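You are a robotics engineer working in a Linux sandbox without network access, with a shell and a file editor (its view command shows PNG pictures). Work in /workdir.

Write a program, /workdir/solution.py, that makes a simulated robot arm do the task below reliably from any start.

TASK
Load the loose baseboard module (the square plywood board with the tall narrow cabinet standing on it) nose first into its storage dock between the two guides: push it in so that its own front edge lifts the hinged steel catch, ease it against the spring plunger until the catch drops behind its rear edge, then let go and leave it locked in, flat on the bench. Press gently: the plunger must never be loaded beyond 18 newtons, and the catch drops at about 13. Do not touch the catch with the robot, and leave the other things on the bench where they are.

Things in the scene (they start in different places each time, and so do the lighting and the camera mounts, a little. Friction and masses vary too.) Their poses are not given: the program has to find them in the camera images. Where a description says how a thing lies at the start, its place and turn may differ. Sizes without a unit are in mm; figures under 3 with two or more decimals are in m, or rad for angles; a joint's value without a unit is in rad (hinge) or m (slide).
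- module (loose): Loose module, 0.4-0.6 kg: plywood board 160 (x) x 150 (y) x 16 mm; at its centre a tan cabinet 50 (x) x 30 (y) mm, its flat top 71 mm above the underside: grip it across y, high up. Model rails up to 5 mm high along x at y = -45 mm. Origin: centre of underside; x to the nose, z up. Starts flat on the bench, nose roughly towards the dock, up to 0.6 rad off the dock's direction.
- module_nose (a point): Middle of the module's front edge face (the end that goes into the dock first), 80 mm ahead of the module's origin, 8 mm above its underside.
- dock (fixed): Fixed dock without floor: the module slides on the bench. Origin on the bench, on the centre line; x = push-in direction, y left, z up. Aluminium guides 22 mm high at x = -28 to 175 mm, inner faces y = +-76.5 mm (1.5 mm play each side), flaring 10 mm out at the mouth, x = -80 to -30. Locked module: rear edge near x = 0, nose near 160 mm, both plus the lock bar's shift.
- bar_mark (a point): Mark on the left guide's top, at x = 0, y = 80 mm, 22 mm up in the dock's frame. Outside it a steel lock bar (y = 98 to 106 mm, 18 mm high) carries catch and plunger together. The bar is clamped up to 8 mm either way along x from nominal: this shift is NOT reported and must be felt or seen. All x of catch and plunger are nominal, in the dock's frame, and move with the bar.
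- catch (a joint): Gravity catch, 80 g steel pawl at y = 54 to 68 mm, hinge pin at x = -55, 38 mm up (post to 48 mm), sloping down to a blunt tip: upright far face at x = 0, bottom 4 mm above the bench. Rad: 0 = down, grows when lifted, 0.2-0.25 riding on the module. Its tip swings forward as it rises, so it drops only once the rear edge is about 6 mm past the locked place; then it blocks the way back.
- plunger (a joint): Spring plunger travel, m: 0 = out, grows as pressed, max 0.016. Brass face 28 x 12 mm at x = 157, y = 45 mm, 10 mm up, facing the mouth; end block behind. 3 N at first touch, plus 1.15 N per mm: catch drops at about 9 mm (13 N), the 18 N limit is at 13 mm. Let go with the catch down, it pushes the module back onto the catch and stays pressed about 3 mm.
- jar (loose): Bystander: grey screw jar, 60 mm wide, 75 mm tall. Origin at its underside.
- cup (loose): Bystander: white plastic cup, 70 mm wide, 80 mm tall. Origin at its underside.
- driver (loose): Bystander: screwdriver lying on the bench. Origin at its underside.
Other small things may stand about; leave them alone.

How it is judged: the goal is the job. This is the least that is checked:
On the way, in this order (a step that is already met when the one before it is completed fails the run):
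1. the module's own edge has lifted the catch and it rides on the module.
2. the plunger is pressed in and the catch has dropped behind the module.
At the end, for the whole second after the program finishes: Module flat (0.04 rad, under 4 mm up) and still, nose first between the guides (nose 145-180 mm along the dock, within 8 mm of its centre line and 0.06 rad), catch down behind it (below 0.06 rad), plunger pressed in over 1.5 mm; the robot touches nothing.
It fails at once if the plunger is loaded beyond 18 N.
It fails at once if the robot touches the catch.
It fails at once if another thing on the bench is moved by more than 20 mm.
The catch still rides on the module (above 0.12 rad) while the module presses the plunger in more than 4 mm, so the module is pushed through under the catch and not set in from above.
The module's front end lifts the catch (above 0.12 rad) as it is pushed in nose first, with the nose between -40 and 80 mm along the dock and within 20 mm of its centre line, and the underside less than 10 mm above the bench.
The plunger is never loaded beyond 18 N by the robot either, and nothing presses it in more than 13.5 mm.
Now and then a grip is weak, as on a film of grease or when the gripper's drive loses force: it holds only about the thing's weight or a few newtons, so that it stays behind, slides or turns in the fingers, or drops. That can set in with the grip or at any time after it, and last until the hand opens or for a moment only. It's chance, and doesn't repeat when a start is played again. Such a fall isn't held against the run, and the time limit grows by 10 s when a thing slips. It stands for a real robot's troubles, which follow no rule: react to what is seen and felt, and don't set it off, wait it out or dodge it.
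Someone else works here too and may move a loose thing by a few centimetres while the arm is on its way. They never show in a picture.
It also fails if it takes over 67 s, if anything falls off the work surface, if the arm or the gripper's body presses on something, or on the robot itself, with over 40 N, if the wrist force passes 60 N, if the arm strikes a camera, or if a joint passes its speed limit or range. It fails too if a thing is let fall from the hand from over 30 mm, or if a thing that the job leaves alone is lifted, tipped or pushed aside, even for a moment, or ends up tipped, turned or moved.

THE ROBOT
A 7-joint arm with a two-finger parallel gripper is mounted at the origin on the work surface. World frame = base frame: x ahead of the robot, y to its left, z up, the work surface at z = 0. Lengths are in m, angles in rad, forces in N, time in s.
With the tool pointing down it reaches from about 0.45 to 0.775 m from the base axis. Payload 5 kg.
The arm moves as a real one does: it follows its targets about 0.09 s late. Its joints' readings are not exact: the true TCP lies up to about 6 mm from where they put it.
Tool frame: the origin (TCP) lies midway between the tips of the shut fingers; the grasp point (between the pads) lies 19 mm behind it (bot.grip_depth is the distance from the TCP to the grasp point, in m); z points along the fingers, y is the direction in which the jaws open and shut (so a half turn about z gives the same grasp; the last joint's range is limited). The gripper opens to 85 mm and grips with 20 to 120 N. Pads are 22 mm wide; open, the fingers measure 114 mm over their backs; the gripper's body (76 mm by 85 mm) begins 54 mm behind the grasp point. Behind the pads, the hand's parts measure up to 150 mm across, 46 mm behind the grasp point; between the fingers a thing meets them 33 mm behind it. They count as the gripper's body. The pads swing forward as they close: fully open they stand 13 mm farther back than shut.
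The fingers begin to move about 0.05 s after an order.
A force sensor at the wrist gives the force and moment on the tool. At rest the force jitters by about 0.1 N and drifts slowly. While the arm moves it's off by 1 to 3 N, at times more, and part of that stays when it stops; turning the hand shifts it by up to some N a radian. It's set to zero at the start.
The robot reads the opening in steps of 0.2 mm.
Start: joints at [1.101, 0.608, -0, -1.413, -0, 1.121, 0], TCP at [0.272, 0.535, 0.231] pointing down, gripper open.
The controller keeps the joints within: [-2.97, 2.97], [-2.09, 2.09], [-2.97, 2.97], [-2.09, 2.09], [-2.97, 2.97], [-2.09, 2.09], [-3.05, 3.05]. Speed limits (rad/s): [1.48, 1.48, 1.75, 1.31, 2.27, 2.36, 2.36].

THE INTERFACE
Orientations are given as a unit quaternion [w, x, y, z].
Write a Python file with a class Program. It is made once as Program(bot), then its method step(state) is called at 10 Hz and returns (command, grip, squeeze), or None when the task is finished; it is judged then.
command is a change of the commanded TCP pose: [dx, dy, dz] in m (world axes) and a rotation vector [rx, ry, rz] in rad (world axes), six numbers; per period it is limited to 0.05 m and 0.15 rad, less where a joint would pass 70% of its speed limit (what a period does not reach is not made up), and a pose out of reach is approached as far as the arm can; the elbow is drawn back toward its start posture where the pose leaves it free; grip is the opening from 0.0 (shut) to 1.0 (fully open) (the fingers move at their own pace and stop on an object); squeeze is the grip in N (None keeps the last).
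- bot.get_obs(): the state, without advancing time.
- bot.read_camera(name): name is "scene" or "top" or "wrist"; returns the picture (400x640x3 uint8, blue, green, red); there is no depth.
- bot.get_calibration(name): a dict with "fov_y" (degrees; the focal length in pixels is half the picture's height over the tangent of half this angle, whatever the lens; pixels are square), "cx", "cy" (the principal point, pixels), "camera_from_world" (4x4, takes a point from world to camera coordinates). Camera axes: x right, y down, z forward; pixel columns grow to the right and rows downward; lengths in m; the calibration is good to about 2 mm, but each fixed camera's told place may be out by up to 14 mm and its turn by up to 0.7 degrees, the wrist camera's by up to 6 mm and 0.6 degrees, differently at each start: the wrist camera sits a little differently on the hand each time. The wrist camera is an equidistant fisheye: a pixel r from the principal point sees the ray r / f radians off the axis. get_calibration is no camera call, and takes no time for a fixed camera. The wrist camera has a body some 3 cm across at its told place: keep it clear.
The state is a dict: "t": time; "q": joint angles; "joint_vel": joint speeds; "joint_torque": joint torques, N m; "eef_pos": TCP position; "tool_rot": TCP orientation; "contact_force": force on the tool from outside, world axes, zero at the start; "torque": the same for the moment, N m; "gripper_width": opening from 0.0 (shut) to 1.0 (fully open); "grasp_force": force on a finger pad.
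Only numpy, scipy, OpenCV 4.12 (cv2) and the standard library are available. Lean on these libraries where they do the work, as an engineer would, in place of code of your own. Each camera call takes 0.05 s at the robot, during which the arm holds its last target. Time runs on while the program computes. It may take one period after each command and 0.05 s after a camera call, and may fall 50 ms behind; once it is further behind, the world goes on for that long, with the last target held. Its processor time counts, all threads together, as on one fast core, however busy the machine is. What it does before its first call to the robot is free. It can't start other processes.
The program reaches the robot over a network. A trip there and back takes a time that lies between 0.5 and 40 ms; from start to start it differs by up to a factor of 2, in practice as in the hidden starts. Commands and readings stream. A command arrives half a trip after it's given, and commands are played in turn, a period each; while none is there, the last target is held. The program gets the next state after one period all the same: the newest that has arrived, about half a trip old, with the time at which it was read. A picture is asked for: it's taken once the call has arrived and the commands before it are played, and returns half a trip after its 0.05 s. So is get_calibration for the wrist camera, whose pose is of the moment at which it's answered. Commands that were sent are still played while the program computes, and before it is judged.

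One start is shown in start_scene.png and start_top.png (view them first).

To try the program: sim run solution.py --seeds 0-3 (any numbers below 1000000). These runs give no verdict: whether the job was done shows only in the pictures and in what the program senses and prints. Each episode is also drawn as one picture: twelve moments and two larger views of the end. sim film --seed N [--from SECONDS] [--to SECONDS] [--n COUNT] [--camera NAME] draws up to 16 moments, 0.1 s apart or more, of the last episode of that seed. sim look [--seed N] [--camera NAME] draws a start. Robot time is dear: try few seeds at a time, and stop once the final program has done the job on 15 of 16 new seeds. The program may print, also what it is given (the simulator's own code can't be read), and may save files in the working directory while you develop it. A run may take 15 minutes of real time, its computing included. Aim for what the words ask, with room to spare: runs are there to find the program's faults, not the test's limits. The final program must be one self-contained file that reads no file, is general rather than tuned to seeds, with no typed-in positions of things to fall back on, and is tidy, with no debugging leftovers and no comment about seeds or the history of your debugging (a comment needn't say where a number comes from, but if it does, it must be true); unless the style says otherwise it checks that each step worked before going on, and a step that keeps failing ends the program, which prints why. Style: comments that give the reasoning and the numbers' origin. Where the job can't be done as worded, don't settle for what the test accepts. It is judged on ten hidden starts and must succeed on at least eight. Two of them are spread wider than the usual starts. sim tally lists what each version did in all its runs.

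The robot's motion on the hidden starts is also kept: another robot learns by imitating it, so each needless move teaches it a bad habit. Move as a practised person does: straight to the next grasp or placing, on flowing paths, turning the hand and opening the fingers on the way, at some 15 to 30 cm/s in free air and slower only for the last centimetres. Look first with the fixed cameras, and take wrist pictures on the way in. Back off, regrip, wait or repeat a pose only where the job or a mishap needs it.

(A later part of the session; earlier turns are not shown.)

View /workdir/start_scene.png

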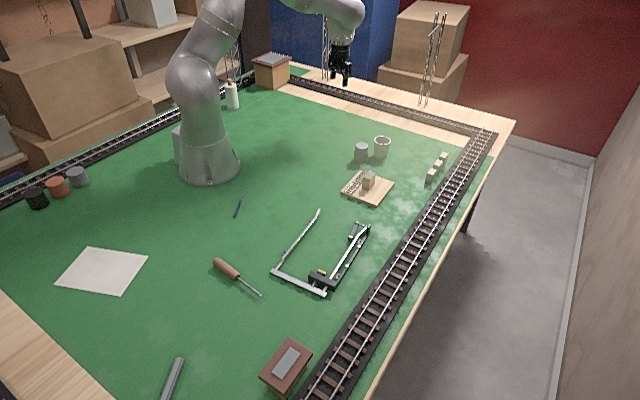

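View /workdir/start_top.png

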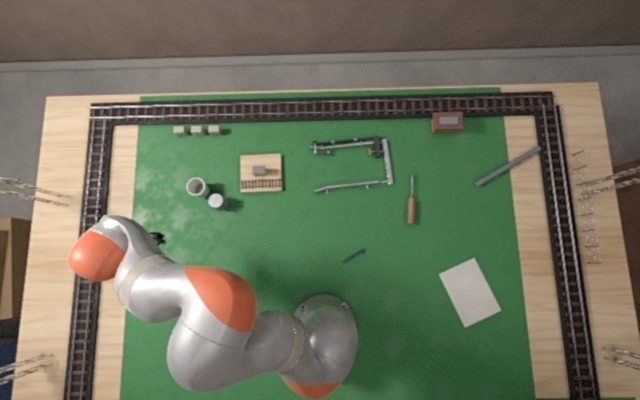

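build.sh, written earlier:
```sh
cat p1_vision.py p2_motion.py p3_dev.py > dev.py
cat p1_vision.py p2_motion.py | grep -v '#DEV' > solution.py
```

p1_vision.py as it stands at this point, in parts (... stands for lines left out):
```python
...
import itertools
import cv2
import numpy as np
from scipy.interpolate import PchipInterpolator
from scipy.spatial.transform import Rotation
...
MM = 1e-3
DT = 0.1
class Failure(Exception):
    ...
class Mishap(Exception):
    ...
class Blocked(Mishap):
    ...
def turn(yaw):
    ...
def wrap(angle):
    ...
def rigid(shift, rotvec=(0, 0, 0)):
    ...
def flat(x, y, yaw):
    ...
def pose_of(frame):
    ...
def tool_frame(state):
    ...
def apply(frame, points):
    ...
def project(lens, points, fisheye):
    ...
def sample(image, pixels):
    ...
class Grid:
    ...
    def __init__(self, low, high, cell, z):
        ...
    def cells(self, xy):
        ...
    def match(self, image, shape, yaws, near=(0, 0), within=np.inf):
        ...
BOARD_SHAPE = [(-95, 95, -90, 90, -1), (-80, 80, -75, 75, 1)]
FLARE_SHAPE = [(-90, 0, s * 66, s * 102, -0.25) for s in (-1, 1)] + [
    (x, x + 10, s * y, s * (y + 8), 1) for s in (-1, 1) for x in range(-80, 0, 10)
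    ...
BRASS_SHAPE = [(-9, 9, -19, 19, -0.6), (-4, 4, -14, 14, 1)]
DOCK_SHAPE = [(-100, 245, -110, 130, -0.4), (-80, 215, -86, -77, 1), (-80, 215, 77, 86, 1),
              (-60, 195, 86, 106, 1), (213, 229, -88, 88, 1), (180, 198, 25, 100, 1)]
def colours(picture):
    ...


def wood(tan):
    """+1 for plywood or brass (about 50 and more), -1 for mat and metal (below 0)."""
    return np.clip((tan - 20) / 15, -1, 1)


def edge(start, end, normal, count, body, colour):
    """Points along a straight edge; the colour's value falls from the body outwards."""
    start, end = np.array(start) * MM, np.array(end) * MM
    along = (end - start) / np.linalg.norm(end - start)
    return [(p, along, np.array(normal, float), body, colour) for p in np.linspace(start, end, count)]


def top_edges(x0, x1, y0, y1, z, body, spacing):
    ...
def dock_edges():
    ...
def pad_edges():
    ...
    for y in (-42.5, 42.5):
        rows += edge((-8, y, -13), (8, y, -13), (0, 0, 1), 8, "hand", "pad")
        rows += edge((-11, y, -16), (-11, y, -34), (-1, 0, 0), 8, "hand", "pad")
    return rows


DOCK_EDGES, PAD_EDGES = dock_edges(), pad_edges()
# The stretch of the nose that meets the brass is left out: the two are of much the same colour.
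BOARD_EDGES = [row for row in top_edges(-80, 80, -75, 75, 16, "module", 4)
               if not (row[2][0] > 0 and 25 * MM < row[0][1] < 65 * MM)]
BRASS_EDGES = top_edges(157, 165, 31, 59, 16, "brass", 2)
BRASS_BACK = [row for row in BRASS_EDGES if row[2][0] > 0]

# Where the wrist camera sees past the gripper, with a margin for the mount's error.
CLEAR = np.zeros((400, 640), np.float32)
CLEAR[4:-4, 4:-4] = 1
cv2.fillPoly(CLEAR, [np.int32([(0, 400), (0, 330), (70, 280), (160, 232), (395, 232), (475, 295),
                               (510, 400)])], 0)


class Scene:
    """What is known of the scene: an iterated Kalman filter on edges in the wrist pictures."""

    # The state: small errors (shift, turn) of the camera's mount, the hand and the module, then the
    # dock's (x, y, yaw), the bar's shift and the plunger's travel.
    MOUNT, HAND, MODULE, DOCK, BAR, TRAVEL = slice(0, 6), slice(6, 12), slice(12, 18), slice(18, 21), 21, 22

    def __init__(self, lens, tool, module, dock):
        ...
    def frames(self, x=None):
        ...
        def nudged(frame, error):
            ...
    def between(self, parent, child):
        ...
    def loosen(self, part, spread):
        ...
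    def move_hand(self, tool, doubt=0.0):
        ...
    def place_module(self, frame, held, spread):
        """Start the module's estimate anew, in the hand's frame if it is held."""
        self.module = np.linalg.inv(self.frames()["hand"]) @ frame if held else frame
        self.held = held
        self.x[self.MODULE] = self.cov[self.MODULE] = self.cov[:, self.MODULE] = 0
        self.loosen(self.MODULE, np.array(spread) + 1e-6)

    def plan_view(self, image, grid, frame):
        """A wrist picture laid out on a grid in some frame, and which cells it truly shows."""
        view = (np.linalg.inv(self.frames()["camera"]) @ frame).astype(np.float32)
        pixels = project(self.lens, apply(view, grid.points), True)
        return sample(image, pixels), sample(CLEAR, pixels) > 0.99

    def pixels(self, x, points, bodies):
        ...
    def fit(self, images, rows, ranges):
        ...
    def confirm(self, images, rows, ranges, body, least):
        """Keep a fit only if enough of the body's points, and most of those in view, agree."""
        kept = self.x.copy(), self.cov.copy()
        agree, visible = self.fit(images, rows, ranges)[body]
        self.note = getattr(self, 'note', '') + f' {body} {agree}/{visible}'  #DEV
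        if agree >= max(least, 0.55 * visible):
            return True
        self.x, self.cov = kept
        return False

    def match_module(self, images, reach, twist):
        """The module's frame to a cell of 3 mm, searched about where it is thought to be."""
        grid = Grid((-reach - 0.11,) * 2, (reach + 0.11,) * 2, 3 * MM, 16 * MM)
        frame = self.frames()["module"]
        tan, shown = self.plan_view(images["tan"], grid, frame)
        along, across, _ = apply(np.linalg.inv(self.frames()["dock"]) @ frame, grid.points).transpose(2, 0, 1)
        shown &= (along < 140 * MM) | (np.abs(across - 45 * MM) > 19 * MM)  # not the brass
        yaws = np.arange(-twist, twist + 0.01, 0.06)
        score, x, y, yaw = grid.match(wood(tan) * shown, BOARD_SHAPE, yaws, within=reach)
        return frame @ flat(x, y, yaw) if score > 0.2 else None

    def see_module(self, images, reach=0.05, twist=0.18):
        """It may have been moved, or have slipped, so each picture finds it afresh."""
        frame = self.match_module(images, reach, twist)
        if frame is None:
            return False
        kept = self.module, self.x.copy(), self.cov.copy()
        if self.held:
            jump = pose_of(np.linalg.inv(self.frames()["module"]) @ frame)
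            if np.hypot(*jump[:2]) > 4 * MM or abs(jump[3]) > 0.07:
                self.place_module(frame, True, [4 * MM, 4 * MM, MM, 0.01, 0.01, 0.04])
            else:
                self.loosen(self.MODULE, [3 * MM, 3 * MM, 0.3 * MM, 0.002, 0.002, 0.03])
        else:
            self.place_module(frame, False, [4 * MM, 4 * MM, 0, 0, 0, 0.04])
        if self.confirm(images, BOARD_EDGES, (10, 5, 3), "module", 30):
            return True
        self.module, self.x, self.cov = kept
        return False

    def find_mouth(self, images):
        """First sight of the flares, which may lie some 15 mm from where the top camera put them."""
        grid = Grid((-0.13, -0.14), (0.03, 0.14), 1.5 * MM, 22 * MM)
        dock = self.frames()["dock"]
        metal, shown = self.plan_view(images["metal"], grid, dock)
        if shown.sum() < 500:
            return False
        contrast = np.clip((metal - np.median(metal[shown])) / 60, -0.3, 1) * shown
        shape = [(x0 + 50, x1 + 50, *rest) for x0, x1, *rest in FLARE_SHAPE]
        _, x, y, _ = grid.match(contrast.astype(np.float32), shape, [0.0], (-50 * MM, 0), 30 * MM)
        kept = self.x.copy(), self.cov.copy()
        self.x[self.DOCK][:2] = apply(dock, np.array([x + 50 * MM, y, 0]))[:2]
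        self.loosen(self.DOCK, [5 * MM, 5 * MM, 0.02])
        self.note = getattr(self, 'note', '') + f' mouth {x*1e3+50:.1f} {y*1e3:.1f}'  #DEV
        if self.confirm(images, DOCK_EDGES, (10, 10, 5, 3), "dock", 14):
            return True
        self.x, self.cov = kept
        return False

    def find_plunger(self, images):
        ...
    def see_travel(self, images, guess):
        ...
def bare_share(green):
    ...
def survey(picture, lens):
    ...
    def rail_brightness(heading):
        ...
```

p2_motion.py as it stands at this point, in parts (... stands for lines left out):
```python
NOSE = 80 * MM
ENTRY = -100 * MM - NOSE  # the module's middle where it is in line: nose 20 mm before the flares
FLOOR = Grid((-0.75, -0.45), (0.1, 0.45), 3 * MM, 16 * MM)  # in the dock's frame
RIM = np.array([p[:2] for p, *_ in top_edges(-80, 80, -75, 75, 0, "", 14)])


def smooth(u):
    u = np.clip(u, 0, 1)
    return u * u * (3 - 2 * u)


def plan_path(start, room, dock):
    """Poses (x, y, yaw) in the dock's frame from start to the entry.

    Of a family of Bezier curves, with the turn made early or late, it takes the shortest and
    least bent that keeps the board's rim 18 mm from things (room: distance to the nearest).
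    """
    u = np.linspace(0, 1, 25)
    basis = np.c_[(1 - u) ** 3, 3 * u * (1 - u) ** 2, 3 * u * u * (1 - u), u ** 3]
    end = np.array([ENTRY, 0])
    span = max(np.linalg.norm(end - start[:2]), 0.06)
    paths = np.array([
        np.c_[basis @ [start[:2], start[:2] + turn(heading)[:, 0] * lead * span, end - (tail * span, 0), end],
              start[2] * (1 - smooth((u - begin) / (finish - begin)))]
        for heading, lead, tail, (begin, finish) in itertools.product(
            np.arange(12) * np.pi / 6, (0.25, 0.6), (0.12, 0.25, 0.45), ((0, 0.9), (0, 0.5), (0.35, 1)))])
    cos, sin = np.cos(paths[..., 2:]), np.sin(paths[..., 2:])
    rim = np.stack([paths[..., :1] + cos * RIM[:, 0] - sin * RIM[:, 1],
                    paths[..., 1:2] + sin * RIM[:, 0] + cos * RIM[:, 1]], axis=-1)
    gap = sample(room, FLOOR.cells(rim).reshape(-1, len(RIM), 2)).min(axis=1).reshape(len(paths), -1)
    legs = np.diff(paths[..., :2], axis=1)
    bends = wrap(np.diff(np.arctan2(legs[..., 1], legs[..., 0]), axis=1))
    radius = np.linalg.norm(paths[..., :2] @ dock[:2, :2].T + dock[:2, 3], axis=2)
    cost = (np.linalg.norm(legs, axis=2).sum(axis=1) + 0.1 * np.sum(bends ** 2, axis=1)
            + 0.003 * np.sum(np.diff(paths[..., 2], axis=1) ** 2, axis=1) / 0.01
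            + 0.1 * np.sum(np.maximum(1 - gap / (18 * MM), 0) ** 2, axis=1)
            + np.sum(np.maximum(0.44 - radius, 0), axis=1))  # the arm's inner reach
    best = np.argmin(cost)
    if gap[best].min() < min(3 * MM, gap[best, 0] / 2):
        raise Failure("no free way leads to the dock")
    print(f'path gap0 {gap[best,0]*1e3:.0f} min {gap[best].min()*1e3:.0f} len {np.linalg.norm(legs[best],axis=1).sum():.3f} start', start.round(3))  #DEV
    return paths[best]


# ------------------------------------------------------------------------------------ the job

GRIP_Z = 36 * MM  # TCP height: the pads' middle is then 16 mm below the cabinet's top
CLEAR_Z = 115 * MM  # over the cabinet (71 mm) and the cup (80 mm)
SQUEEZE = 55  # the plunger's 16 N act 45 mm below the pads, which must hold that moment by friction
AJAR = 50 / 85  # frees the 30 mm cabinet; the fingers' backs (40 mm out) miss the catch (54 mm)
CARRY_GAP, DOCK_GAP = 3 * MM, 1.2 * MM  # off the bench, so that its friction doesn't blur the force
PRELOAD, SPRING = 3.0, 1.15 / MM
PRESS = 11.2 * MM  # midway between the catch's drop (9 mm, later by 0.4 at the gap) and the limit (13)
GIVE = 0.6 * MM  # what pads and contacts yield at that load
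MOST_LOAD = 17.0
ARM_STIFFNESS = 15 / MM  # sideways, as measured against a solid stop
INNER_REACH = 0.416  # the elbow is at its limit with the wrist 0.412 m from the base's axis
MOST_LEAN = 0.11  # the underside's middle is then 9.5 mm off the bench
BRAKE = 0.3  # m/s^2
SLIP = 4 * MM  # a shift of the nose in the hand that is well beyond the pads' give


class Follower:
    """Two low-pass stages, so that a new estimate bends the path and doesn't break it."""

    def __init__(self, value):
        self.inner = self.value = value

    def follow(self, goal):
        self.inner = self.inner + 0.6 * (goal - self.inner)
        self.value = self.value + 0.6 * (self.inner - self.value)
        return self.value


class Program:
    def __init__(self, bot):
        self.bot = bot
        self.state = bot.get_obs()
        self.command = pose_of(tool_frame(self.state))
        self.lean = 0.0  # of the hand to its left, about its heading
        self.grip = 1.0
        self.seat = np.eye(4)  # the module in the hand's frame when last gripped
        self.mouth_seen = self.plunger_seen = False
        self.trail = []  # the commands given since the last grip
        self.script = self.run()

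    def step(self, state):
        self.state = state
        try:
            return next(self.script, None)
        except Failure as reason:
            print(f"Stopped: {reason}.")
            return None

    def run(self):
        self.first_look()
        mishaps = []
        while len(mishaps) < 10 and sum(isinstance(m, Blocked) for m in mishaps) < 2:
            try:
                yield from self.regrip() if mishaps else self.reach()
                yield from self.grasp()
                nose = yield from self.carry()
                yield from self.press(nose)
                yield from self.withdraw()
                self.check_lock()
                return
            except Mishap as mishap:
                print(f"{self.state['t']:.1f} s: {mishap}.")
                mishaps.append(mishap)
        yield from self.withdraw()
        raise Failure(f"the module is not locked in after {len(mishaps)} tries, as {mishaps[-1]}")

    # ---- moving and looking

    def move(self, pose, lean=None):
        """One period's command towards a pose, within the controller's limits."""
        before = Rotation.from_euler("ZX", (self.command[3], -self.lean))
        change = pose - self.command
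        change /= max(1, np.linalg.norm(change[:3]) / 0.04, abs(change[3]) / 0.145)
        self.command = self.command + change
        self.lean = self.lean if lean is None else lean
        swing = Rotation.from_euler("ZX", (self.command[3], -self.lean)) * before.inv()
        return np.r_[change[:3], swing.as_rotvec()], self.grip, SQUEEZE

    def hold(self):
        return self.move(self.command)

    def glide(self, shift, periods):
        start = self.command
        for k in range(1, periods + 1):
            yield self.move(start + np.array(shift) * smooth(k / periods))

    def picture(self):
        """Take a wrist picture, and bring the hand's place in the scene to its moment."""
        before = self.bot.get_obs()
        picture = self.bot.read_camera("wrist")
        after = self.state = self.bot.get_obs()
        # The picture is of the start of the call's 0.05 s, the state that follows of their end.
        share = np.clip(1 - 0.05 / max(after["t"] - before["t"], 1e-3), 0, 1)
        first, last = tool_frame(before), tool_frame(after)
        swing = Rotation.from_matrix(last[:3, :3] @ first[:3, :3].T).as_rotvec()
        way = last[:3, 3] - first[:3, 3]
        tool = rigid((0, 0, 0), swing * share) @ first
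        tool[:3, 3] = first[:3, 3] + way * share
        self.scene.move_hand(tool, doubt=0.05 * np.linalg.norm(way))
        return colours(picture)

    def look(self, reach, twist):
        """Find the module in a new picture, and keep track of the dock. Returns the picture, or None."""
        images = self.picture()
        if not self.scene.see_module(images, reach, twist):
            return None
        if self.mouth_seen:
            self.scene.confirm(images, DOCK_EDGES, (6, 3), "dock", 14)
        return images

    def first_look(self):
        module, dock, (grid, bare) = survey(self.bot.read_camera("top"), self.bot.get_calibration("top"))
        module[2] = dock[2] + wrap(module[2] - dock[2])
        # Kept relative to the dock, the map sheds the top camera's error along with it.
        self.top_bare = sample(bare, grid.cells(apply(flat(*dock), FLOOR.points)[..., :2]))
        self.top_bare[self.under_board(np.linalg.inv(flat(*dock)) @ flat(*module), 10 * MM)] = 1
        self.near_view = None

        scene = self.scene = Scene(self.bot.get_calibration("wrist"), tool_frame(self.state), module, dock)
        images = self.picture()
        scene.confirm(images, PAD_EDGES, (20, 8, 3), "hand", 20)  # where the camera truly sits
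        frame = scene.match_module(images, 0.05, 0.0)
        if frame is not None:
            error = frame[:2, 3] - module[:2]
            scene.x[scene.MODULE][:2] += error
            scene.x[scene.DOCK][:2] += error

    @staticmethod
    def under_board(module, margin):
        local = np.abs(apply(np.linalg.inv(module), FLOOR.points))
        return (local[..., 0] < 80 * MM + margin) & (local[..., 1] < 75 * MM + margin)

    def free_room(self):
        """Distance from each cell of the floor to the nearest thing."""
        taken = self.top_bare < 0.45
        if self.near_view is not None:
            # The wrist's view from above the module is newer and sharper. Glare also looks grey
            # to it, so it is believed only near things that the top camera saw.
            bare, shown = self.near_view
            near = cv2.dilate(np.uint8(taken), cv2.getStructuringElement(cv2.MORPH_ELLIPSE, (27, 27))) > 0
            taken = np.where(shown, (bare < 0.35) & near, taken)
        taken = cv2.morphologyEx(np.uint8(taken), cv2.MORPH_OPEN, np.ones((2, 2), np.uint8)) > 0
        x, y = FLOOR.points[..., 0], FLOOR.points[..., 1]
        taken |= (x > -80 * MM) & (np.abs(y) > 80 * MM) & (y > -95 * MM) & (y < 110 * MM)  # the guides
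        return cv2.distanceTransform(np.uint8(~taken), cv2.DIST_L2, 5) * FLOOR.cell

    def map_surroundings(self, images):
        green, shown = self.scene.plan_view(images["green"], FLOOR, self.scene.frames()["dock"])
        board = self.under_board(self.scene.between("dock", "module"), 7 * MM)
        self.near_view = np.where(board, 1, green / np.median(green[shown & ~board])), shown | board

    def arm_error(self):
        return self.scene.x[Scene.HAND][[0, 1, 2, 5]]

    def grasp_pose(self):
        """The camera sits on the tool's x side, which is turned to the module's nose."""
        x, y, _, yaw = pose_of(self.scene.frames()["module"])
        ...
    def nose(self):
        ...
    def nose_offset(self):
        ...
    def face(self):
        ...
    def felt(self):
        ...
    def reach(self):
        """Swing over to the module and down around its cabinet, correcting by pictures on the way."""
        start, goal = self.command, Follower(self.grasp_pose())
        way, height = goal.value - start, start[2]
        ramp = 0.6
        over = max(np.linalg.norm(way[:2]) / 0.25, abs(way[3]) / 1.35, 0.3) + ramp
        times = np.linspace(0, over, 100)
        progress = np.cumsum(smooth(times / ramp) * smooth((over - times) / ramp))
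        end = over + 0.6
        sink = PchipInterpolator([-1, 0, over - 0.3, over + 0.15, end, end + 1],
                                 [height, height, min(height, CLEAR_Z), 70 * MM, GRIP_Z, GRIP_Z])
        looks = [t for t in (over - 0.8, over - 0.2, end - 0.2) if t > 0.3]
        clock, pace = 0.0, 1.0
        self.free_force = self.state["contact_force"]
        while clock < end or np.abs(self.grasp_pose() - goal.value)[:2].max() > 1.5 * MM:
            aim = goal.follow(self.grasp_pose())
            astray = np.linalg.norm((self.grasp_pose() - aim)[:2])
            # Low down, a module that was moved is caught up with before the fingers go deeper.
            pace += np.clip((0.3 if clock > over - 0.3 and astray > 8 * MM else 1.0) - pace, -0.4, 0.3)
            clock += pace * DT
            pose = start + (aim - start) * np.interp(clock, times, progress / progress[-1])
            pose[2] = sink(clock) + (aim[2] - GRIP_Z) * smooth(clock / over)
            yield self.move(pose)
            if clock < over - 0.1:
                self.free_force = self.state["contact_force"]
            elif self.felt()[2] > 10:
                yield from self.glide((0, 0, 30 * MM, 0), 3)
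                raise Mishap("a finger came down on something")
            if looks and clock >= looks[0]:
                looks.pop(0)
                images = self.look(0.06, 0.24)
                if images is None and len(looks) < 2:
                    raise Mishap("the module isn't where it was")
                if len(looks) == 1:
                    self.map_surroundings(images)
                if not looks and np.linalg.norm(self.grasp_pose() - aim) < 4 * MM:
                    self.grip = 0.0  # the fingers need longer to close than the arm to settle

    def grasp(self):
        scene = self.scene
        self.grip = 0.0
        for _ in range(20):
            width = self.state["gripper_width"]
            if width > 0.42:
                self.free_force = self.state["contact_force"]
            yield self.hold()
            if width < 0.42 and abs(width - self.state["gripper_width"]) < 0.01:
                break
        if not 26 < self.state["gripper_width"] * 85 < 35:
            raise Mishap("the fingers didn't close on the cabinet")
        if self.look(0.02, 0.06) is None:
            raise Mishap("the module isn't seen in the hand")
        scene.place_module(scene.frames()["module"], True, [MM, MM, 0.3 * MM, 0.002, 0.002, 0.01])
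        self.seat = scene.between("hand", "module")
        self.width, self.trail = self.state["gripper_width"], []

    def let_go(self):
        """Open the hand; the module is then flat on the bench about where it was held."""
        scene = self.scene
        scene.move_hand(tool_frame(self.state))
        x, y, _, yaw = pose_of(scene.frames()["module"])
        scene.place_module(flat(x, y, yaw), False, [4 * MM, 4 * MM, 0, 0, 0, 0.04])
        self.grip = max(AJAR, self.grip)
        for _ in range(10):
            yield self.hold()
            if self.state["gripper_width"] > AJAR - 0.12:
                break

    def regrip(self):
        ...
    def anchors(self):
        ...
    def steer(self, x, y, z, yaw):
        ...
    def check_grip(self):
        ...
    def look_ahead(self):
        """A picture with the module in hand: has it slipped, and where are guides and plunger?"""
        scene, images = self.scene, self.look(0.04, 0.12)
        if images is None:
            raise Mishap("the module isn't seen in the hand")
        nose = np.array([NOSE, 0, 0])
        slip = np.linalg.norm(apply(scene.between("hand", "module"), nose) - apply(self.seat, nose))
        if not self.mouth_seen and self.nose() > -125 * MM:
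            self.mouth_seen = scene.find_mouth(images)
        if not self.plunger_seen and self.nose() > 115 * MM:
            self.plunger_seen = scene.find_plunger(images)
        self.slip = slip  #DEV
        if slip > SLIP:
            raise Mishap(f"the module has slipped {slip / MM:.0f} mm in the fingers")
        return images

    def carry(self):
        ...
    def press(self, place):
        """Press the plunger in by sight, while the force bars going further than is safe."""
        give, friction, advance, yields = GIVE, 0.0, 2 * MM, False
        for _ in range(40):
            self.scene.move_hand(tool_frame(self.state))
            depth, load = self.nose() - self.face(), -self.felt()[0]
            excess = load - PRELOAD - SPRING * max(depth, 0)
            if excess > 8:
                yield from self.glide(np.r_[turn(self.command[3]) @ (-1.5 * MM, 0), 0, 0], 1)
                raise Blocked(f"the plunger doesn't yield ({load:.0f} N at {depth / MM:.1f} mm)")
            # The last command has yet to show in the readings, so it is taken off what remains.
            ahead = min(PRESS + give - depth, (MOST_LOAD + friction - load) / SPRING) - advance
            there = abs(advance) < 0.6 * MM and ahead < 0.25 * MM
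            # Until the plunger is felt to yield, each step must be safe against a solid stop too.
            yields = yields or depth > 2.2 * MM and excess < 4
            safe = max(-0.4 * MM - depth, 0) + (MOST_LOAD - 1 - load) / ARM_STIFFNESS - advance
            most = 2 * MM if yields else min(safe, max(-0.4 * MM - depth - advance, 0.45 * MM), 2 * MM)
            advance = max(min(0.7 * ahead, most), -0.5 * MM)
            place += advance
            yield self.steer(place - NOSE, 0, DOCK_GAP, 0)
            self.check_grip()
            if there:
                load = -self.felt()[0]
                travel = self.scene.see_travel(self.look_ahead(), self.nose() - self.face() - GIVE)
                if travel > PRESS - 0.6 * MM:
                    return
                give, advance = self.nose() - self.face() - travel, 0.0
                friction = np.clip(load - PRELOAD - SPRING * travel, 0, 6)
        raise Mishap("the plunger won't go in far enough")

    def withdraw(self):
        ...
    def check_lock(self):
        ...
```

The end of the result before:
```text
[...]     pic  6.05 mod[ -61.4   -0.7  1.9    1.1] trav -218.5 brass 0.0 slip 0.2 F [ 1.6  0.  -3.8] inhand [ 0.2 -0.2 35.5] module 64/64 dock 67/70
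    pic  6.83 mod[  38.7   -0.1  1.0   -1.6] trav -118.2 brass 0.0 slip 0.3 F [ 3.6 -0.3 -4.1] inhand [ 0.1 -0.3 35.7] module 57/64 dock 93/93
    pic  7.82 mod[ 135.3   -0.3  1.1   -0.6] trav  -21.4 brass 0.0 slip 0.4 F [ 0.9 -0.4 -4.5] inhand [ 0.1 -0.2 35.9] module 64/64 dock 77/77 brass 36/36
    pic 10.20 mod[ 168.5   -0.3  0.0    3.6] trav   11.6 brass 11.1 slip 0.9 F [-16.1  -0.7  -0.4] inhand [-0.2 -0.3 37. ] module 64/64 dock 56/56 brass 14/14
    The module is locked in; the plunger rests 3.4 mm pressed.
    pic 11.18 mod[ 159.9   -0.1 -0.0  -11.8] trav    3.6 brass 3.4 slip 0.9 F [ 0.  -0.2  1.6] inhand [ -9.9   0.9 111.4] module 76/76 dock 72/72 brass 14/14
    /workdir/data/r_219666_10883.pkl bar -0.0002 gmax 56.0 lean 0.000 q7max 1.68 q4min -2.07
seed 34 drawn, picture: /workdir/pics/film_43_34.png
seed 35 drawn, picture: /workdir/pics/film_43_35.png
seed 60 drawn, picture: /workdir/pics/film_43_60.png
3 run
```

```bash
cd /workdir; python3 - <<'E'
def rep(a,b):
    global s
    assert a in s,a
    s=s.replace(a,b)
s=open('p1_vision.py').read()
rep('''        grid = Grid((-0.13, -0.14), (0.03, 0.14), 1.5 * MM, 22 * MM)
        dock = self.frames()["dock"]
        metal, shown = self.plan_view(images["metal"], grid, dock)
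        if shown.sum() < 500:
            return False
''','''        grid = Grid((-0.13, -0.14), (0.03, 0.14), 1.5 * MM, 22 * MM)
        dock = self.frames()["dock"]
        metal, shown = self.plan_view(images["metal"], grid, dock)
        tips = grid.cells(np.array([[x, y] for x in (-85, -62) for y in (-88, 88)]) * MM)
        if self.frames()["camera"][2, 3] > 0.28 or not sample(np.uint8(shown), tips[None]).all():
            return False  # too far off, or out of view
''')
rep("self.place_module(frame, False, [4 * MM, 4 * MM, 0, 0, 0, 0.04])","self.place_module(frame, False, LYING)")
rep('''class Scene:
''','''LYING = [4 * MM, 4 * MM, 0.3 * MM, 0.002, 0.002, 0.04]  # spread of a module just found on the bench


class Scene:
''')
rep('''        frame = self.match_module(images, reach, twist)
        if frame is None:
            return False
''','''        frame = self.match_module(images, reach, twist)
        if frame is None:
            return False
''')
rep('''            self.place_module(frame, False, LYING)''','''            self.lay_module(frame)''')
rep('''    def plan_view(self''','''    def lay_module(self, frame):
        x, y, _, yaw = pose_of(frame)
        self.place_module(flat(x, y, yaw), False, [4 * MM, 4 * MM, 0.3 * MM, 0.002, 0.002, 0.04])

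    def plan_view(self''')
rep('''LYING = [4 * MM, 4 * MM, 0.3 * MM, 0.002, 0.002, 0.04]  # spread of a module just found on the bench


''','')
open('p1_vision.py','w').write(s)

s=open('p2_motion.py').read()
rep('''        if self.mouth_seen:
            self.scene.confirm(images, DOCK_EDGES, (6, 3), "dock", 14)
''','''        if not (self.mouth_seen and self.scene.confirm(images, DOCK_EDGES, (8, 5, 3), "dock", 14)):
            self.mouth_seen |= self.scene.find_mouth(images)
''')
rep('''        if not self.mouth_seen and self.nose() > -125 * MM:
            self.mouth_seen = scene.find_mouth(images)
''','')
a=s.index("    def map_surroundings");b=s.index("    def arm_error")
s=s[:a]+s[b:]
rep('''            bare, shown = self.near_view
''','''            green, then = self.near_view
            now = self.scene.frames()
            green, shown = self.scene.plan_view(
                green, FLOOR, now["camera"] @ np.linalg.inv(then["camera"]) @ now["dock"])
            board = under_board(np.linalg.inv(now["dock"]) @ then["module"], 7 * MM)
            grey = green < 0.35 * np.median(green[shown & ~board])
''')
rep("np.where(shown, (bare < 0.35) & near, taken)","np.where(shown, grey & near, taken) & ~board")
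rep("self.map_surroundings(images)",'self.near_view = images["green"], self.scene.frames()')
a=s.index("    @staticmethod\n    def under_board");b=s.index("    def free_room")
s=s[:a]+s[b:]
rep("self.under_board(","under_board(")
rep('''def plan_path(''','''def under_board(module, margin):
    """The floor's cells that a module, given in the dock's frame, covers."""
    local = np.abs(apply(np.linalg.inv(module), FLOOR.points))
    return (local[..., 0] < 80 * MM + margin) & (local[..., 1] < 75 * MM + margin)


def plan_path(''')
rep('''        x, y, _, yaw = pose_of(scene.frames()["module"])
        scene.place_module(flat(x, y, yaw), False, [4 * MM, 4 * MM, 0, 0, 0, 0.04])
''','''        scene.lay_module(scene.frames()["module"])
''')
rep('''                raise Blocked(f"the plunger doesn't''','''                raise (Mishap if yields else Blocked)(f"the plunger doesn't''')
open('p2_motion.py','w').write(s)
E
sh build.sh
cat p1_vision.py p2_motion.py p3_dev.py > fault.py; cat >> fault.py <<'E'

_D = Program
class Program(_D):
    """Leaves the module behind twice (mid-carry, in the guides) and first presses too little."""
    n = 0; until = -1; short = True
    def check_grip(s):
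        if s.state['t'] > s.until: super().check_grip()
    def look_ahead(s):
        return super().look_ahead()
    def press(s, place):
        global PRESS
        PRESS = .006 if s.short else .0112; s.short = False
        yield from super().press(place)
    def step(s, st):
        r = super().step(st)
        if r is None: return r
        if s.scene.held and s.trail:
            x = s.nose()
            if s.n == 0 and len(s.trail) == 7 or s.n == 1 and x > -0.02:
                s.n += 1; s.until = st['t'] + .5; print('inject', st['t'])
        if st['t'] < s.until - .15 and s.grip == 0: r = (r[0], .42, r[2])
        return r
E
sim run fault.py --seeds 7,41 > out.txt; cut -c1-170 out.txt
```

```text
seed 7: ran (26.13 s, 0.29 s of it while the program computed)
  peaks (forces smoothed over 0.04 s; joint_speed as a share of its limit): {'wrist_N': 16.22, 'joint_speed': 0.44}
  printed:
    pic  0.35 mod[-292.2  -40.3  0.0  200.0] trav -459.7 brass 0.0 slip 0.0 F [0. 0. 0.] inhand [-35.5 345.4 231.3] hand 32/32
    pic  2.23 mod[-296.6  -39.3  0.0  173.1] trav -462.6 brass 0.0 slip 0.0 F [ 2.1  2.6 -0. ] inhand [ 80.7 -26.7 149.6] module 134/135
    pic  2.92 mod[-297.2  -38.5 -0.0  180.0] trav -463.5 brass 0.0 slip 0.0 F [-0.1 -0.4 -3.1] inhand [  0.   -3.  103.6] module 80/80
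    pic  3.60 mod[-297.1  -37.9  0.0  182.0] trav -463.6 brass 0.0 slip 0.0 F [-0.9 -1.2 -2.4] inhand [-0.3 -0.5 44.3] module 67/67
    path gap0 24 min 24 len 0.200 start [-0.377 -0.038  0.184]
    pic  4.28 mod[-296.5  -37.9  0.1  184.3] trav -463.1 brass 0.0 slip 0.0 F [-0.2  0.4  2.3] inhand [-0.  -0.1 35.7] module 66/66
    pic  4.86 mod[-243.9  -31.1  2.9  143.7] trav -408.1 brass 0.0 slip 0.0 F [ 6.1  0.7 -4.9] inhand [ 0.  -0.2 35.7] module 66/66
    inject 4.9583
    5.6 s: the cabinet has left the pads or turned in them.
    pic  6.13 mod[-217.6  -25.5  0.0    2.9] trav -374.8 brass 0.0 slip 0.0 F [-0.4 -0.   0.3] inhand [-100.    22.9   38.5]
    pic  7.21 mod[-208.1  -22.7  0.0  126.5] trav -371.5 brass 0.0 slip 0.0 F [0. 0. 0.] inhand [  1.7  -2.  143. ] module 91/91
    pic  8.04 mod[-208.2  -22.3 -0.0  125.8] trav -371.5 brass 0.0 slip 0.0 F [ 0.3  0.4 -3. ] inhand [  0.5  -0.6 112.7] module 83/83
    pic  8.72 mod[-208.2  -21.7 -0.1  126.6] trav -371.6 brass 0.0 slip 0.0 F [-0.1  0.5 -3.5] inhand [-0.5 -0.5 53.5] module 69/69
    path gap0 74 min 24 len 0.110 start [-0.288 -0.022  0.129]
    pic  9.41 mod[-207.9  -21.8  0.1  128.6] trav -371.3 brass 0.0 slip 0.0 F [-0.2  0.3  2.9] inhand [-0.2 -0.3 36. ] module 66/66
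    pic 10.59 mod[ -93.8    0.3  2.6   12.0] trav -251.4 brass 0.0 slip 0.1 F [ 1.8  0.5 -3.6] inhand [-0.1 -0.2 36. ] module 66/66 mouth -5.0 -2.0 dock 37/41
    pic 11.28 mod[ -54.4   -0.0  1.8    1.3] trav -211.4 brass 0.0 slip 0.2 F [ 2.3  0.2 -3.7] inhand [-0.  -0.1 36. ] module 63/66 dock 68/73
    inject 11.675
    11.9 s: the module has slipped 17 mm in the fingers.
    pic 11.95 mod[   6.1    0.6  2.1   12.2] trav -151.6 brass 0.0 slip 17.2 F [3.6 0.5 0.2] inhand [-17.3  -0.3  35.1] module 43/56 dock 98/98
    pic 12.32 mod[   5.6    0.6  0.0   -2.3] trav -151.3 brass 0.0 slip 17.2 F [0.3 0.3 0.1] inhand [-29.4  -0.4  37.1] module 38/50 dock 93/93
    pic 13.30 mod[   5.6    1.0  0.1    1.1] trav -151.4 brass 0.0 slip 17.2 F [ 1.6 -0.8  5.7] inhand [-0.  -0.5 36. ] module 48/66 dock 103/104
    pic 13.78 mod[  36.1   -0.2  0.5   -1.2] trav -120.8 brass 0.0 slip 0.6 F [ 5.4  0.3 -4.6] inhand [-0.  -0.4 36.5] module 57/66 dock 95/95
    pic 14.77 mod[ 134.7   -0.3  1.0    1.6] trav  -18.8 brass -0.0 slip 0.9 F [ 2.3  0.3 -4.5] inhand [-0.  -0.2 36.7] module 66/66 dock 80/80 brass 34/36
    pic 16.75 mod[ 158.2   -0.2  0.1    5.8] trav    4.5 brass 4.0 slip 2.9 F [-10.2  -2.2   2.4] inhand [-2.  -0.1 37.8] module 47/65 dock 64/64 brass 14/14
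    17.1 s: the module has slipped 4 mm in the fingers.
    pic 17.13 mod[ 160.7   -0.2 -0.4    3.7] trav    7.2 brass 4.0 slip 4.2 F [-10.6   1.3  -7.1] inhand [-2.4 -0.  39. ] module 63/66 dock 61/61
    pic 17.51 mod[ 149.6   -0.8 -0.5    7.0] trav   -4.2 brass 4.1 slip 4.2 F [-0.2  0.3 -0. ] inhand [-14.7   0.8  39.6] module 56/59 dock 60/60
    pic 18.38 mod[ 149.8   -1.0 -0.6    8.9] trav   -4.1 brass 4.1 slip 4.2 F [0.7 0.3 5. ] inhand [-0.  -0.2 36.8] module 66/66 dock 69/69
    20.5 s: the module has slipped 12 mm in the fingers.
    pic 20.46 mod[ 154.0   -0.7 -1.1   11.0] trav    0.2 brass 4.1 slip 11.5 F [-4.2 -2.1  0.4] inhand [-11.2   0.3  38.8] module 60/60 dock 60/60
    pic 20.84 mod[ 154.2   -0.7 -0.7   11.0] trav    0.2 brass 4.1 slip 11.5 F [ 0.3 -0.1 -0.1] inhand [-11.5   0.6  38.7] module 55/60 dock 60/60
    pic 21.73 mod[ 154.2   -0.7 -0.6    9.2] trav    0.3 brass 4.1 slip 11.5 F [0.9 0.7 5.9] inhand [-0.   0.  36.9] module 63/66 dock 66/66
    pic 23.51 mod[ 164.7   -0.2  0.7    5.0] trav   11.0 brass 10.5 slip 0.5 F [-14.8  -1.9  -1. ] inhand [-0.4 -0.  36.9] module 66/66 dock 60/60 brass 13/14
    pic 23.79 mod[ 165.3   -0.2  0.0    3.5] trav   11.7 brass 11.0 slip 0.7 F [-15.5  -0.2  -3.1] inhand [-0.5 -0.  37.8] module 66/66 dock 60/60 brass 14/14
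    The module is locked in; the plunger rests 3.1 mm pressed.
    pic 24.77 mod[ 156.5   -0.3 -0.4   -6.1] trav    3.3 brass 3.1 slip 0.7 F [0.1 0.3 1.5] inhand [-10.9   1.2 110.9] module 77/77 dock 76/76 brass 13/14
    /workdir/data/r_219769_14987.pkl bar -0.0035 gmax 56.0 lean 0.000 q7max 2.06 q4min -1.62
seed 41: stopped at 10.24 s: the force at the wrist passed 60 N (10.24 s, 0.25 s of it while the program computed)
  peaks (forces smoothed over 0.04 s; joint_speed as a share of its limit): {'wrist_N': 65.52, 'joint_speed': 0.49}; upsets: ['module was moved 15 mm at 1.6 s']
  printed:
    pic  0.38 mod[-107.5 -142.6  0.0  215.0] trav -276.0 brass 0.0 slip 0.0 F [0. 0. 0.] inhand [-266.6  326.6  231.3] hand 32/32
    pic  2.06 mod[ -89.9 -146.4  0.0  200.5] trav -257.5 brass 0.0 slip 0.0 F [ 6.   1.4 -1.9] inhand [108.6  82.3 154. ] module 114/116
    pic  2.74 mod[ -87.5 -140.5  0.0  212.5] trav -255.8 brass 0.0 slip 0.0 F [-0.4  0.6 -3.3] inhand [  5.5  -2.5 105.9] module 85/85 mouth -5.0 -6.5 dock 41/45
    pic  3.42 mod[ -88.2 -140.5  0.0  210.5] trav -256.4 brass 0.0 slip 0.0 F [-2.1  0.5 -2.2] inhand [ 0.6 -0.6 46.2] module 70/70 dock 32/37
    path gap0 19 min 19 len 0.151 start [-0.168 -0.14   0.211]
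    pic  4.11 mod[ -88.3 -140.4 -0.0  211.3] trav -256.5 brass 0.0 slip 0.0 F [ 0.8 -2.   7.6] inhand [ 0.4 -0.3 36.1] module 68/68 dock 30/34
    pic  4.69 mod[-109.0  -91.6  2.4  176.4] trav -275.1 brass 0.0 slip 0.0 F [-1.4  7.1 -5.7] inhand [ 0.4 -0.3 36.1] module 68/68 dock 23/23
    inject 4.7917
    pic  5.58 mod[ -97.0   -0.6  1.3    7.5] trav -254.3 brass 0.0 slip 1.6 F [-2.4 -0.2  5.8] inhand [-0.2 -0.4 37.2] module 55/68 dock 33/36
    pic  6.17 mod[ -61.7   -0.7  0.8   -0.4] trav -218.7 brass 0.0 slip 2.4 F [ 1.9 -0.1 -5.3] inhand [-0.2 -0.4 38.1] module 68/68 dock 63/66
    inject 6.5667
    7.0 s: the module has slipped 35 mm in the fingers.
    pic  6.95 mod[  -1.8  -12.2  1.2   13.8] trav -159.4 brass 0.0 slip 35.0 F [3.1 0.4 0.1] inhand [-32.9  12.   38.1] module 32/53 dock 97/97
    pic  7.33 mod[  -1.7  -12.6  0.0   14.0] trav -159.3 brass 0.0 slip 35.0 F [-0.1 -0.  -0.3] inhand [-44.5  12.4  39.3] module 31/48 dock 93/93
    pic  8.42 mod[  -2.1   -0.5  0.0   10.6] trav -159.6 brass 0.0 slip 35.0 F [0. 0. 0.] inhand [-44.3   1.1 142.9] module 61/69 dock 144/146
    pic  9.28 mod[  -2.2   -0.4  0.0    7.6] trav -159.5 brass 0.0 slip 35.0 F [-0.4  0.  -2.6] inhand [ -6.9  -0.3 111.8] module 70/80 dock 116/118
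    pic  9.96 mod[  -2.6   -0.4 -0.1    6.5] trav -159.9 brass 0.0 slip 35.0 F [ 0.9 -0.1 -2.4] inhand [-1.  -0.7 53.4] module 57/69 dock 101/106
seed 7 drawn, picture: /workdir/pics/film_45_7.png
seed 41 drawn, picture: /workdir/pics/film_45_41.png
2 run
```

```bash
cd /workdir; python3 - <<'E'
def rep(a,b):
    global s
    assert a in s,a
    s=s.replace(a,b)
s=open('p1_vision.py').read()
rep('''        along, across, _ = apply(np.linalg.inv(self.frames()["dock"]) @ frame, grid.points).transpose(2, 0, 1)
        shown &= (along < 140 * MM) | (np.abs(across - 45 * MM) > 19 * MM)  # not the brass
''','''        shown &= ~misleading(apply(self.between("dock", "module"), grid.points))
''')
rep('''# The stretch of the nose that meets the brass is left out: the two are of much the same colour.
BOARD_EDGES = [row for row in top_edges(-80, 80, -75, 75, 16, "module", 4)
               if not (row[2][0] > 0 and 25 * MM < row[0][1] < 65 * MM)]
''','''BOARD_EDGES = top_edges(-80, 80, -75, 75, 16, "module", 4)
''')
rep('''def edge(start''','''def misleading(points):
    """Places in the dock where the catch hides the board, or the brass looks like more of it."""
    x, y = points[..., 0] / MM, points[..., 1] / MM
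    return (x > -70) & (x < 15) & (y > 48) & (y < 95) | (x > 140) & (y > 25) & (y < 65)


def edge(start''')
rep('''        if self.confirm(images, BOARD_EDGES, (10, 5, 3), "module", 30):''','''        hidden = misleading(apply(self.between("dock", "module"), np.array([row[0] for row in BOARD_EDGES])))
        if self.confirm(images, list(itertools.compress(BOARD_EDGES, ~hidden)), (10, 5, 3), "module", 28):''')
rep("agree >= max(least, 0.55 * visible)","agree >= max(least, 0.6 * visible)")
open('p1_vision.py','w').write(s)
s=open('p2_motion.py').read()
rep('''                if not looks and np.linalg.norm(self.grasp_pose() - aim) < 4 * MM:
                    self.grip = 0.0  # the fingers need longer to close than the arm to settle
''','''                if not looks and self.grip == 1 and np.linalg.norm((self.grasp_pose() - aim)[:3]) < 4 * MM:
                    self.grip = 0.0  # from fully open, the fingers take longer than the arm needs to settle
''')
rep('''        self.grip = 0.0
        for _ in range(20):
''','''        if self.grip == AJAR:
            yield self.hold()  # these close in 0.2 s, and must not catch the arm still sinking
        self.grip = 0.0
        for _ in range(20):
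''')
open('p2_motion.py','w').write(s)
E
sh build.sh; (cat p1_vision.py p2_motion.py p3_dev.py; sed -n '/^_D = Program/,$p' fault.py) > f2.py; mv f2.py fault.py; sim run fault.py --seeds 41,10 > out.txt; cut -c1-170 out.txt
```

```text
seed 41: ran (23.61 s, 0.37 s of it while the program computed)
  peaks (forces smoothed over 0.04 s; joint_speed as a share of its limit): {'wrist_N': 15.62, 'joint_speed': 0.49}; upsets: ['module was moved 15 mm at 1.6 s']
  printed:
    pic  0.38 mod[-107.5 -142.6  0.0  215.0] trav -276.0 brass 0.0 slip 0.0 F [0. 0. 0.] inhand [-266.6  326.6  231.3] hand 32/32
    pic  2.06 mod[ -89.9 -146.4  0.0  200.5] trav -257.5 brass 0.0 slip 0.0 F [ 6.   1.4 -1.9] inhand [108.6  82.3 154. ] module 114/116
    pic  2.74 mod[ -87.6 -140.5  0.0  212.2] trav -255.8 brass 0.0 slip 0.0 F [-0.4  0.6 -3.3] inhand [  5.5  -2.5 105.9] module 95/95 mouth -5.0 -6.5 dock 41/45
    pic  3.42 mod[ -88.3 -140.5  0.0  210.9] trav -256.5 brass 0.0 slip 0.0 F [-2.1  0.6 -2.2] inhand [ 0.6 -0.5 46.2] module 80/80 dock 32/37
    path gap0 19 min 19 len 0.151 start [-0.168 -0.14   0.211]
    pic  4.11 mod[ -88.3 -140.4 -0.0  211.2] trav -256.5 brass 0.0 slip 0.0 F [ 1.7 -1.9  8.2] inhand [ 0.3 -0.3 36.1] module 78/78 dock 30/34
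    pic  4.69 mod[-108.8  -91.5  2.6  176.2] trav -275.0 brass 0.0 slip 0.0 F [-1.4  7.1 -5.7] inhand [ 0.4 -0.3 36.1] module 78/78 dock 24/24
    inject 4.7917
    pic  5.58 mod[ -97.1   -0.8  1.2   11.4] trav -254.6 brass 0.0 slip 1.7 F [-2.5 -0.2  5.9] inhand [-0.2 -0.3 37.2] module 71/78 dock 33/36
    pic  6.17 mod[ -61.9   -0.7  1.0    1.0] trav -218.9 brass 0.0 slip 2.4 F [ 1.8 -0.1 -5.3] inhand [-0.3 -0.3 38. ] module 70/70 dock 62/65
    inject 6.5667
    7.0 s: the module has slipped 33 mm in the fingers.
    pic  6.95 mod[  -1.5    0.0  1.3    9.4] trav -158.9 brass 0.0 slip 33.3 F [3.1 0.5 0.1] inhand [-32.9  -0.1  37.8] module 42/44 dock 95/95
    pic  7.33 mod[  -1.4   -0.3 -0.0    7.9] trav -158.8 brass 0.0 slip 33.3 F [-0.1 -0.  -0.3] inhand [-44.5   0.2  39.2] module 40/41 dock 93/93
    pic  8.42 mod[  -1.7   -0.5  0.0   10.8] trav -159.2 brass 0.0 slip 33.3 F [0. 0. 0.] inhand [-44.1   1.2 142.9] module 54/55 dock 144/146
    pic  9.27 mod[  -1.9   -0.4 -0.0    6.7] trav -159.2 brass 0.0 slip 33.3 F [-0.5  0.  -2.4] inhand [ -6.9  -0.2 111.8] module 66/66 dock 115/118
    pic  9.95 mod[  -2.3   -0.3 -0.1    6.9] trav -159.6 brass 0.0 slip 33.3 F [ 0.9 -0.3 -2.1] inhand [-1.  -0.6 53.4] module 56/56 dock 99/106
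    pic 10.73 mod[  -2.4   -0.2 -0.1    6.9] trav -159.7 brass 0.0 slip 33.3 F [ 0.1 -0.5  3.3] inhand [-0.5 -0.4 36.3] module 55/55 dock 97/103
    pic 11.22 mod[  28.6   -0.4  0.5   -1.7] trav -128.3 brass 0.0 slip 0.7 F [ 3.8 -0.3 -5.7] inhand [-0.5 -0.3 36.7] module 60/60 dock 95/99
    pic 12.20 mod[ 131.4   -0.9  0.9   -0.4] trav  -31.1 brass 0.0 slip 0.7 F [ 1.  -0.7 -6.3] inhand [-0.5 -0.5 36.9] module 78/78 dock 84/84 brass 36/36
    pic 14.59 mod[ 168.8   -0.5  0.0    2.2] trav    6.2 brass 6.0 slip 0.9 F [-10.3  -1.5  -3.1] inhand [-0.6 -0.4 37.9] module 68/68 dock 60/60 brass 14/14
    15.6 s: the catch hasn't held the module.
    pic 15.57 mod[ 161.6   -0.4 -0.3    3.3] trav   -1.1 brass 0.2 slip 0.9 F [-0.8 -0.3  1.4] inhand [ -9.    0.5 109.9] module 79/79 dock 76/76 brass 14/14
    pic 15.86 mod[ 161.7   -0.4 -0.2    4.1] trav   -1.0 brass 0.2 slip 0.9 F [-0.7 -0.5 -0.3] inhand [ -8.9   0.3 113.7] module 79/79 dock 76/76
    pic 16.94 mod[ 161.8   -0.2 -0.3    3.2] trav   -0.9 brass 0.2 slip 0.9 F [0. 0. 0.] inhand [ -8.8   0.3 143.9] module 87/87 dock 84/84
    pic 17.79 mod[ 161.4   -0.3 -0.2    3.4] trav   -1.3 brass 0.2 slip 0.9 F [ 0.5 -0.3 -1.8] inhand [ -1.9  -0.3 112.7] module 83/83 dock 80/80
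    pic 18.48 mod[ 161.5   -0.6 -0.3    5.5] trav   -1.3 brass 0.2 slip 0.9 F [ 1.  -0.2 -3. ] inhand [-0.2 -0.5 53.3] module 71/71 dock 65/65
    pic 19.27 mod[ 161.6   -0.6 -0.4    5.5] trav   -1.2 brass 0.2 slip 0.9 F [ 0.3 -0.3  3. ] inhand [ 0.  -0.4 36.5] module 68/68 dock 64/64
    pic 21.25 mod[ 173.9   -0.4  0.0    3.4] trav   11.2 brass 10.8 slip 0.4 F [-15.5  -2.2  -1.5] inhand [-0.3 -0.4 37.2] module 68/68 dock 56/56 brass 14/14
    The module is locked in; the plunger rests 3.0 mm pressed.
    pic 22.23 mod[ 164.9   -0.2 -0.3  -11.4] trav    2.8 brass 3.0 slip 0.4 F [0.3 0.2 1.7] inhand [-11.    0.6 110. ] module 78/78 dock 72/72 brass 14/14
    /workdir/data/r_219824_18282.pkl bar 0.0056 gmax 55.0 lean 0.000 q7max 1.52 q4min -1.94
seed 10: ran (28.37 s, 0.45 s of it while the program computed)
  peaks (forces smoothed over 0.04 s; joint_speed as a share of its limit): {'wrist_N': 15.6, 'joint_speed': 0.34}
  printed:
    pic  0.38 mod[-255.9  -43.0  0.0  385.0] trav -435.7 brass 0.0 slip 0.0 F [0. 0. 0.] inhand [-196.2  386.6  231.3] hand 32/32
    pic  2.06 mod[-246.3  -37.8 -0.0  349.6] trav -423.5 brass 0.0 slip 0.0 F [ 5.   5.8 -2.5] inhand [135.1  55.  158.8] module 102/104
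    pic  2.74 mod[-247.9  -34.7 -0.0  354.4] trav -425.4 brass 0.0 slip 0.0 F [ 1.2  0.3 -2.3] inhand [  8.4  -6.6 111.7] module 97/97
    pic  3.42 mod[-247.8  -34.0  0.1  354.6] trav -425.4 brass 0.0 slip 0.0 F [-0.5 -1.3 -1.2] inhand [-0.2 -0.6 52.3] module 77/77
    path gap0 151 min 24 len 0.152 start [-0.328 -0.033  0.355]
    pic  4.10 mod[-247.6  -33.0 -0.0  355.4] trav -425.3 brass 0.0 slip 0.0 F [ 0.3 -0.9  5.1] inhand [-0.1 -0.5 36. ] module 75/75
    pic  4.68 mod[-195.4  -24.2  2.9  241.6] trav -365.5 brass 0.0 slip 0.0 F [ 6.6  0.7 -6.2] inhand [-0.1 -0.6 36. ] module 75/75
    inject 4.7833
    5.4 s: the cabinet has left the pads or turned in them.
    pic  5.96 mod[-191.4  -23.1  0.0   -0.1] trav -348.4 brass 0.0 slip 0.0 F [-0.3 -0.5 -0.5] inhand [-88.7  22.4  38.9] module 20/41
    pic  7.04 mod[-164.3  -13.5  0.0  172.8] trav -330.2 brass 0.0 slip 0.0 F [0. 0. 0.] inhand [ 20.6  -7.9 143.7] module 111/111
    pic  7.88 mod[-163.2  -12.9 -0.0  172.8] trav -329.1 brass 0.0 slip 0.0 F [ 1.4 -0.6 -1.7] inhand [  4.   -1.4 112.8] module 94/94
    pic  8.57 mod[-163.1  -12.5 -0.1  173.8] trav -329.1 brass 0.0 slip 0.0 F [ 0.4 -0.5 -2.6] inhand [-0.1 -0.7 53.7] module 78/78
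    path gap0 75 min 24 len 0.064 start [-0.243 -0.013  0.173]
    pic  9.25 mod[-162.7  -12.5  0.1  173.0] trav -328.6 brass 0.0 slip 0.0 F [-0.1  1.   3.6] inhand [-0.2 -0.5 36.1] module 74/75
    pic 10.12 mod[-113.1  -19.0  2.7   17.6] trav -270.9 brass 0.0 slip 0.1 F [ 1.6  0.3 -5.7] inhand [-0.1 -0.5 36.1] module 74/75 mouth 13.0 16.0 dock 26/30
    pic 10.91 mod[ -59.7   -0.8  1.6    0.3] trav -216.8 brass 0.0 slip 0.2 F [ 1.6  0.  -5.7] inhand [-0.1 -0.3 36. ] module 66/66 dock 67/72
    inject 11.3083
    11.7 s: the module has slipped 29 mm in the fingers.
    pic 11.68 mod[   4.1    0.5  1.1    6.7] trav -153.2 brass 0.0 slip 29.4 F [ 3.9 -0.2 -0.5] inhand [-29.6  -1.   36.1] module 40/42 dock 91/94
    pic 12.07 mod[   5.0    0.4 -0.0    4.5] trav -152.2 brass 0.0 slip 29.4 F [-0.7  0.2 -0.3] inhand [-40.5  -0.9  37.3] module 35/40 dock 87/89
    pic 13.15 mod[   1.2   -0.6  0.0    8.3] trav -156.1 brass 0.0 slip 29.4 F [0. 0. 0.] inhand [-43.9   0.5 144.2] module 53/53 dock 148/150
    pic 13.99 mod[   1.0   -0.6  0.0    7.4] trav -156.4 brass 0.0 slip 29.4 F [-1.  -0.6 -2.4] inhand [ -7.1  -0.9 112.7] module 64/64 dock 126/126
    pic 14.68 mod[   0.9   -0.4 -0.0    7.1] trav -156.5 brass 0.0 slip 29.4 F [ 0.3 -0.1 -3.3] inhand [-0.8 -1.4 53.2] module 51/53 dock 105/113
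    pic 15.46 mod[   1.0   -0.9 -0.0    7.7] trav -156.4 brass 0.0 slip 29.4 F [-0.  -0.1  6.2] inhand [-0.2 -0.3 35.9] module 43/50 dock 102/109
    pic 15.94 mod[  31.3   -0.4  0.4    0.6] trav -125.7 brass 0.0 slip 0.8 F [ 4.9  0.1 -5.3] inhand [-0.3 -0.3 36.3] module 59/59 dock 93/96
    pic 16.93 mod[ 132.7    0.6 -1.6    0.5] trav  -24.9 brass 0.0 slip 3.5 F [ 0.4  0.1 -2.6] inhand [-0.9 -1.8 38.9] module 69/74 dock 76/78 brass 34/36
    pic 19.30 mod[ 164.2   -0.7  0.0   -2.5] trav    6.7 brass 6.3 slip 2.7 F [-11.3   3.1  -3.2] inhand [-1.  -1.  39.9] module 65/65 dock 54/58 brass 12/14
    20.3 s: the catch hasn't held the module.
    pic 20.28 mod[ 151.1    0.2 -0.2    4.4] trav   -6.7 brass 0.1 slip 2.7 F [-0.2  0.2  1.1] inhand [-15.5  -1.6 110.9] module 74/74 dock 76/76 brass 13/14
    pic 20.57 mod[ 150.9    0.3 -0.2    4.3] trav   -6.9 brass 0.0 slip 2.7 F [ 0.4 -0.4 -0. ] inhand [-15.5  -1.8 114.6] module 75/75 dock 76/76
    pic 21.64 mod[ 151.2    0.3 -0.3    2.8] trav   -6.5 brass 0.1 slip 2.7 F [0. 0. 0.] inhand [-15.3  -1.8 144.9] module 83/83 dock 84/84
    pic 22.49 mod[ 151.0    0.3 -0.2    3.1] trav   -6.7 brass 0.1 slip 2.7 F [-0.3 -0.  -2.2] inhand [ -2.7  -1.4 112.8] module 81/81 dock 84/84
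    pic 23.17 mod[ 151.1    0.4 -0.3    3.3] trav   -6.7 brass 0.1 slip 2.7 F [ 0.6  0.2 -2.3] inhand [-0.2 -1.4 52.9] module 67/67 dock 69/69
    pic 23.95 mod[ 150.9    0.1 -0.4    4.1] trav   -6.9 brass 0.1 slip 2.7 F [-0.  -0.1  5. ] inhand [-0.2 -0.5 36.4] module 65/65 dock 66/66
    pic 26.03 mod[ 169.0   -0.5  0.0    3.2] trav   11.3 brass 10.7 slip 0.3 F [-15.2  -1.4  -3.4] inhand [-0.4 -0.5 36.9] module 64/64 dock 56/57 brass 13/14
    The module is locked in; the plunger rests 3.4 mm pressed.
    pic 27.01 mod[ 160.0    0.6 -0.3  -18.3] trav    3.2 brass 3.4 slip 0.3 F [ 0.5 -0.9  1. ] inhand [-11.2  -0.6 111.2] module 71/76 dock 72/72 brass 12/14
    /workdir/data/r_219833_18284.pkl bar 0.0006 gmax 56.0 lean 0.000 q7max 1.83 q4min -1.69
seed 10 drawn, picture: /workdir/pics/film_47_10.png
seed 41 drawn, picture: /workdir/pics/film_47_41.png
2 run
```

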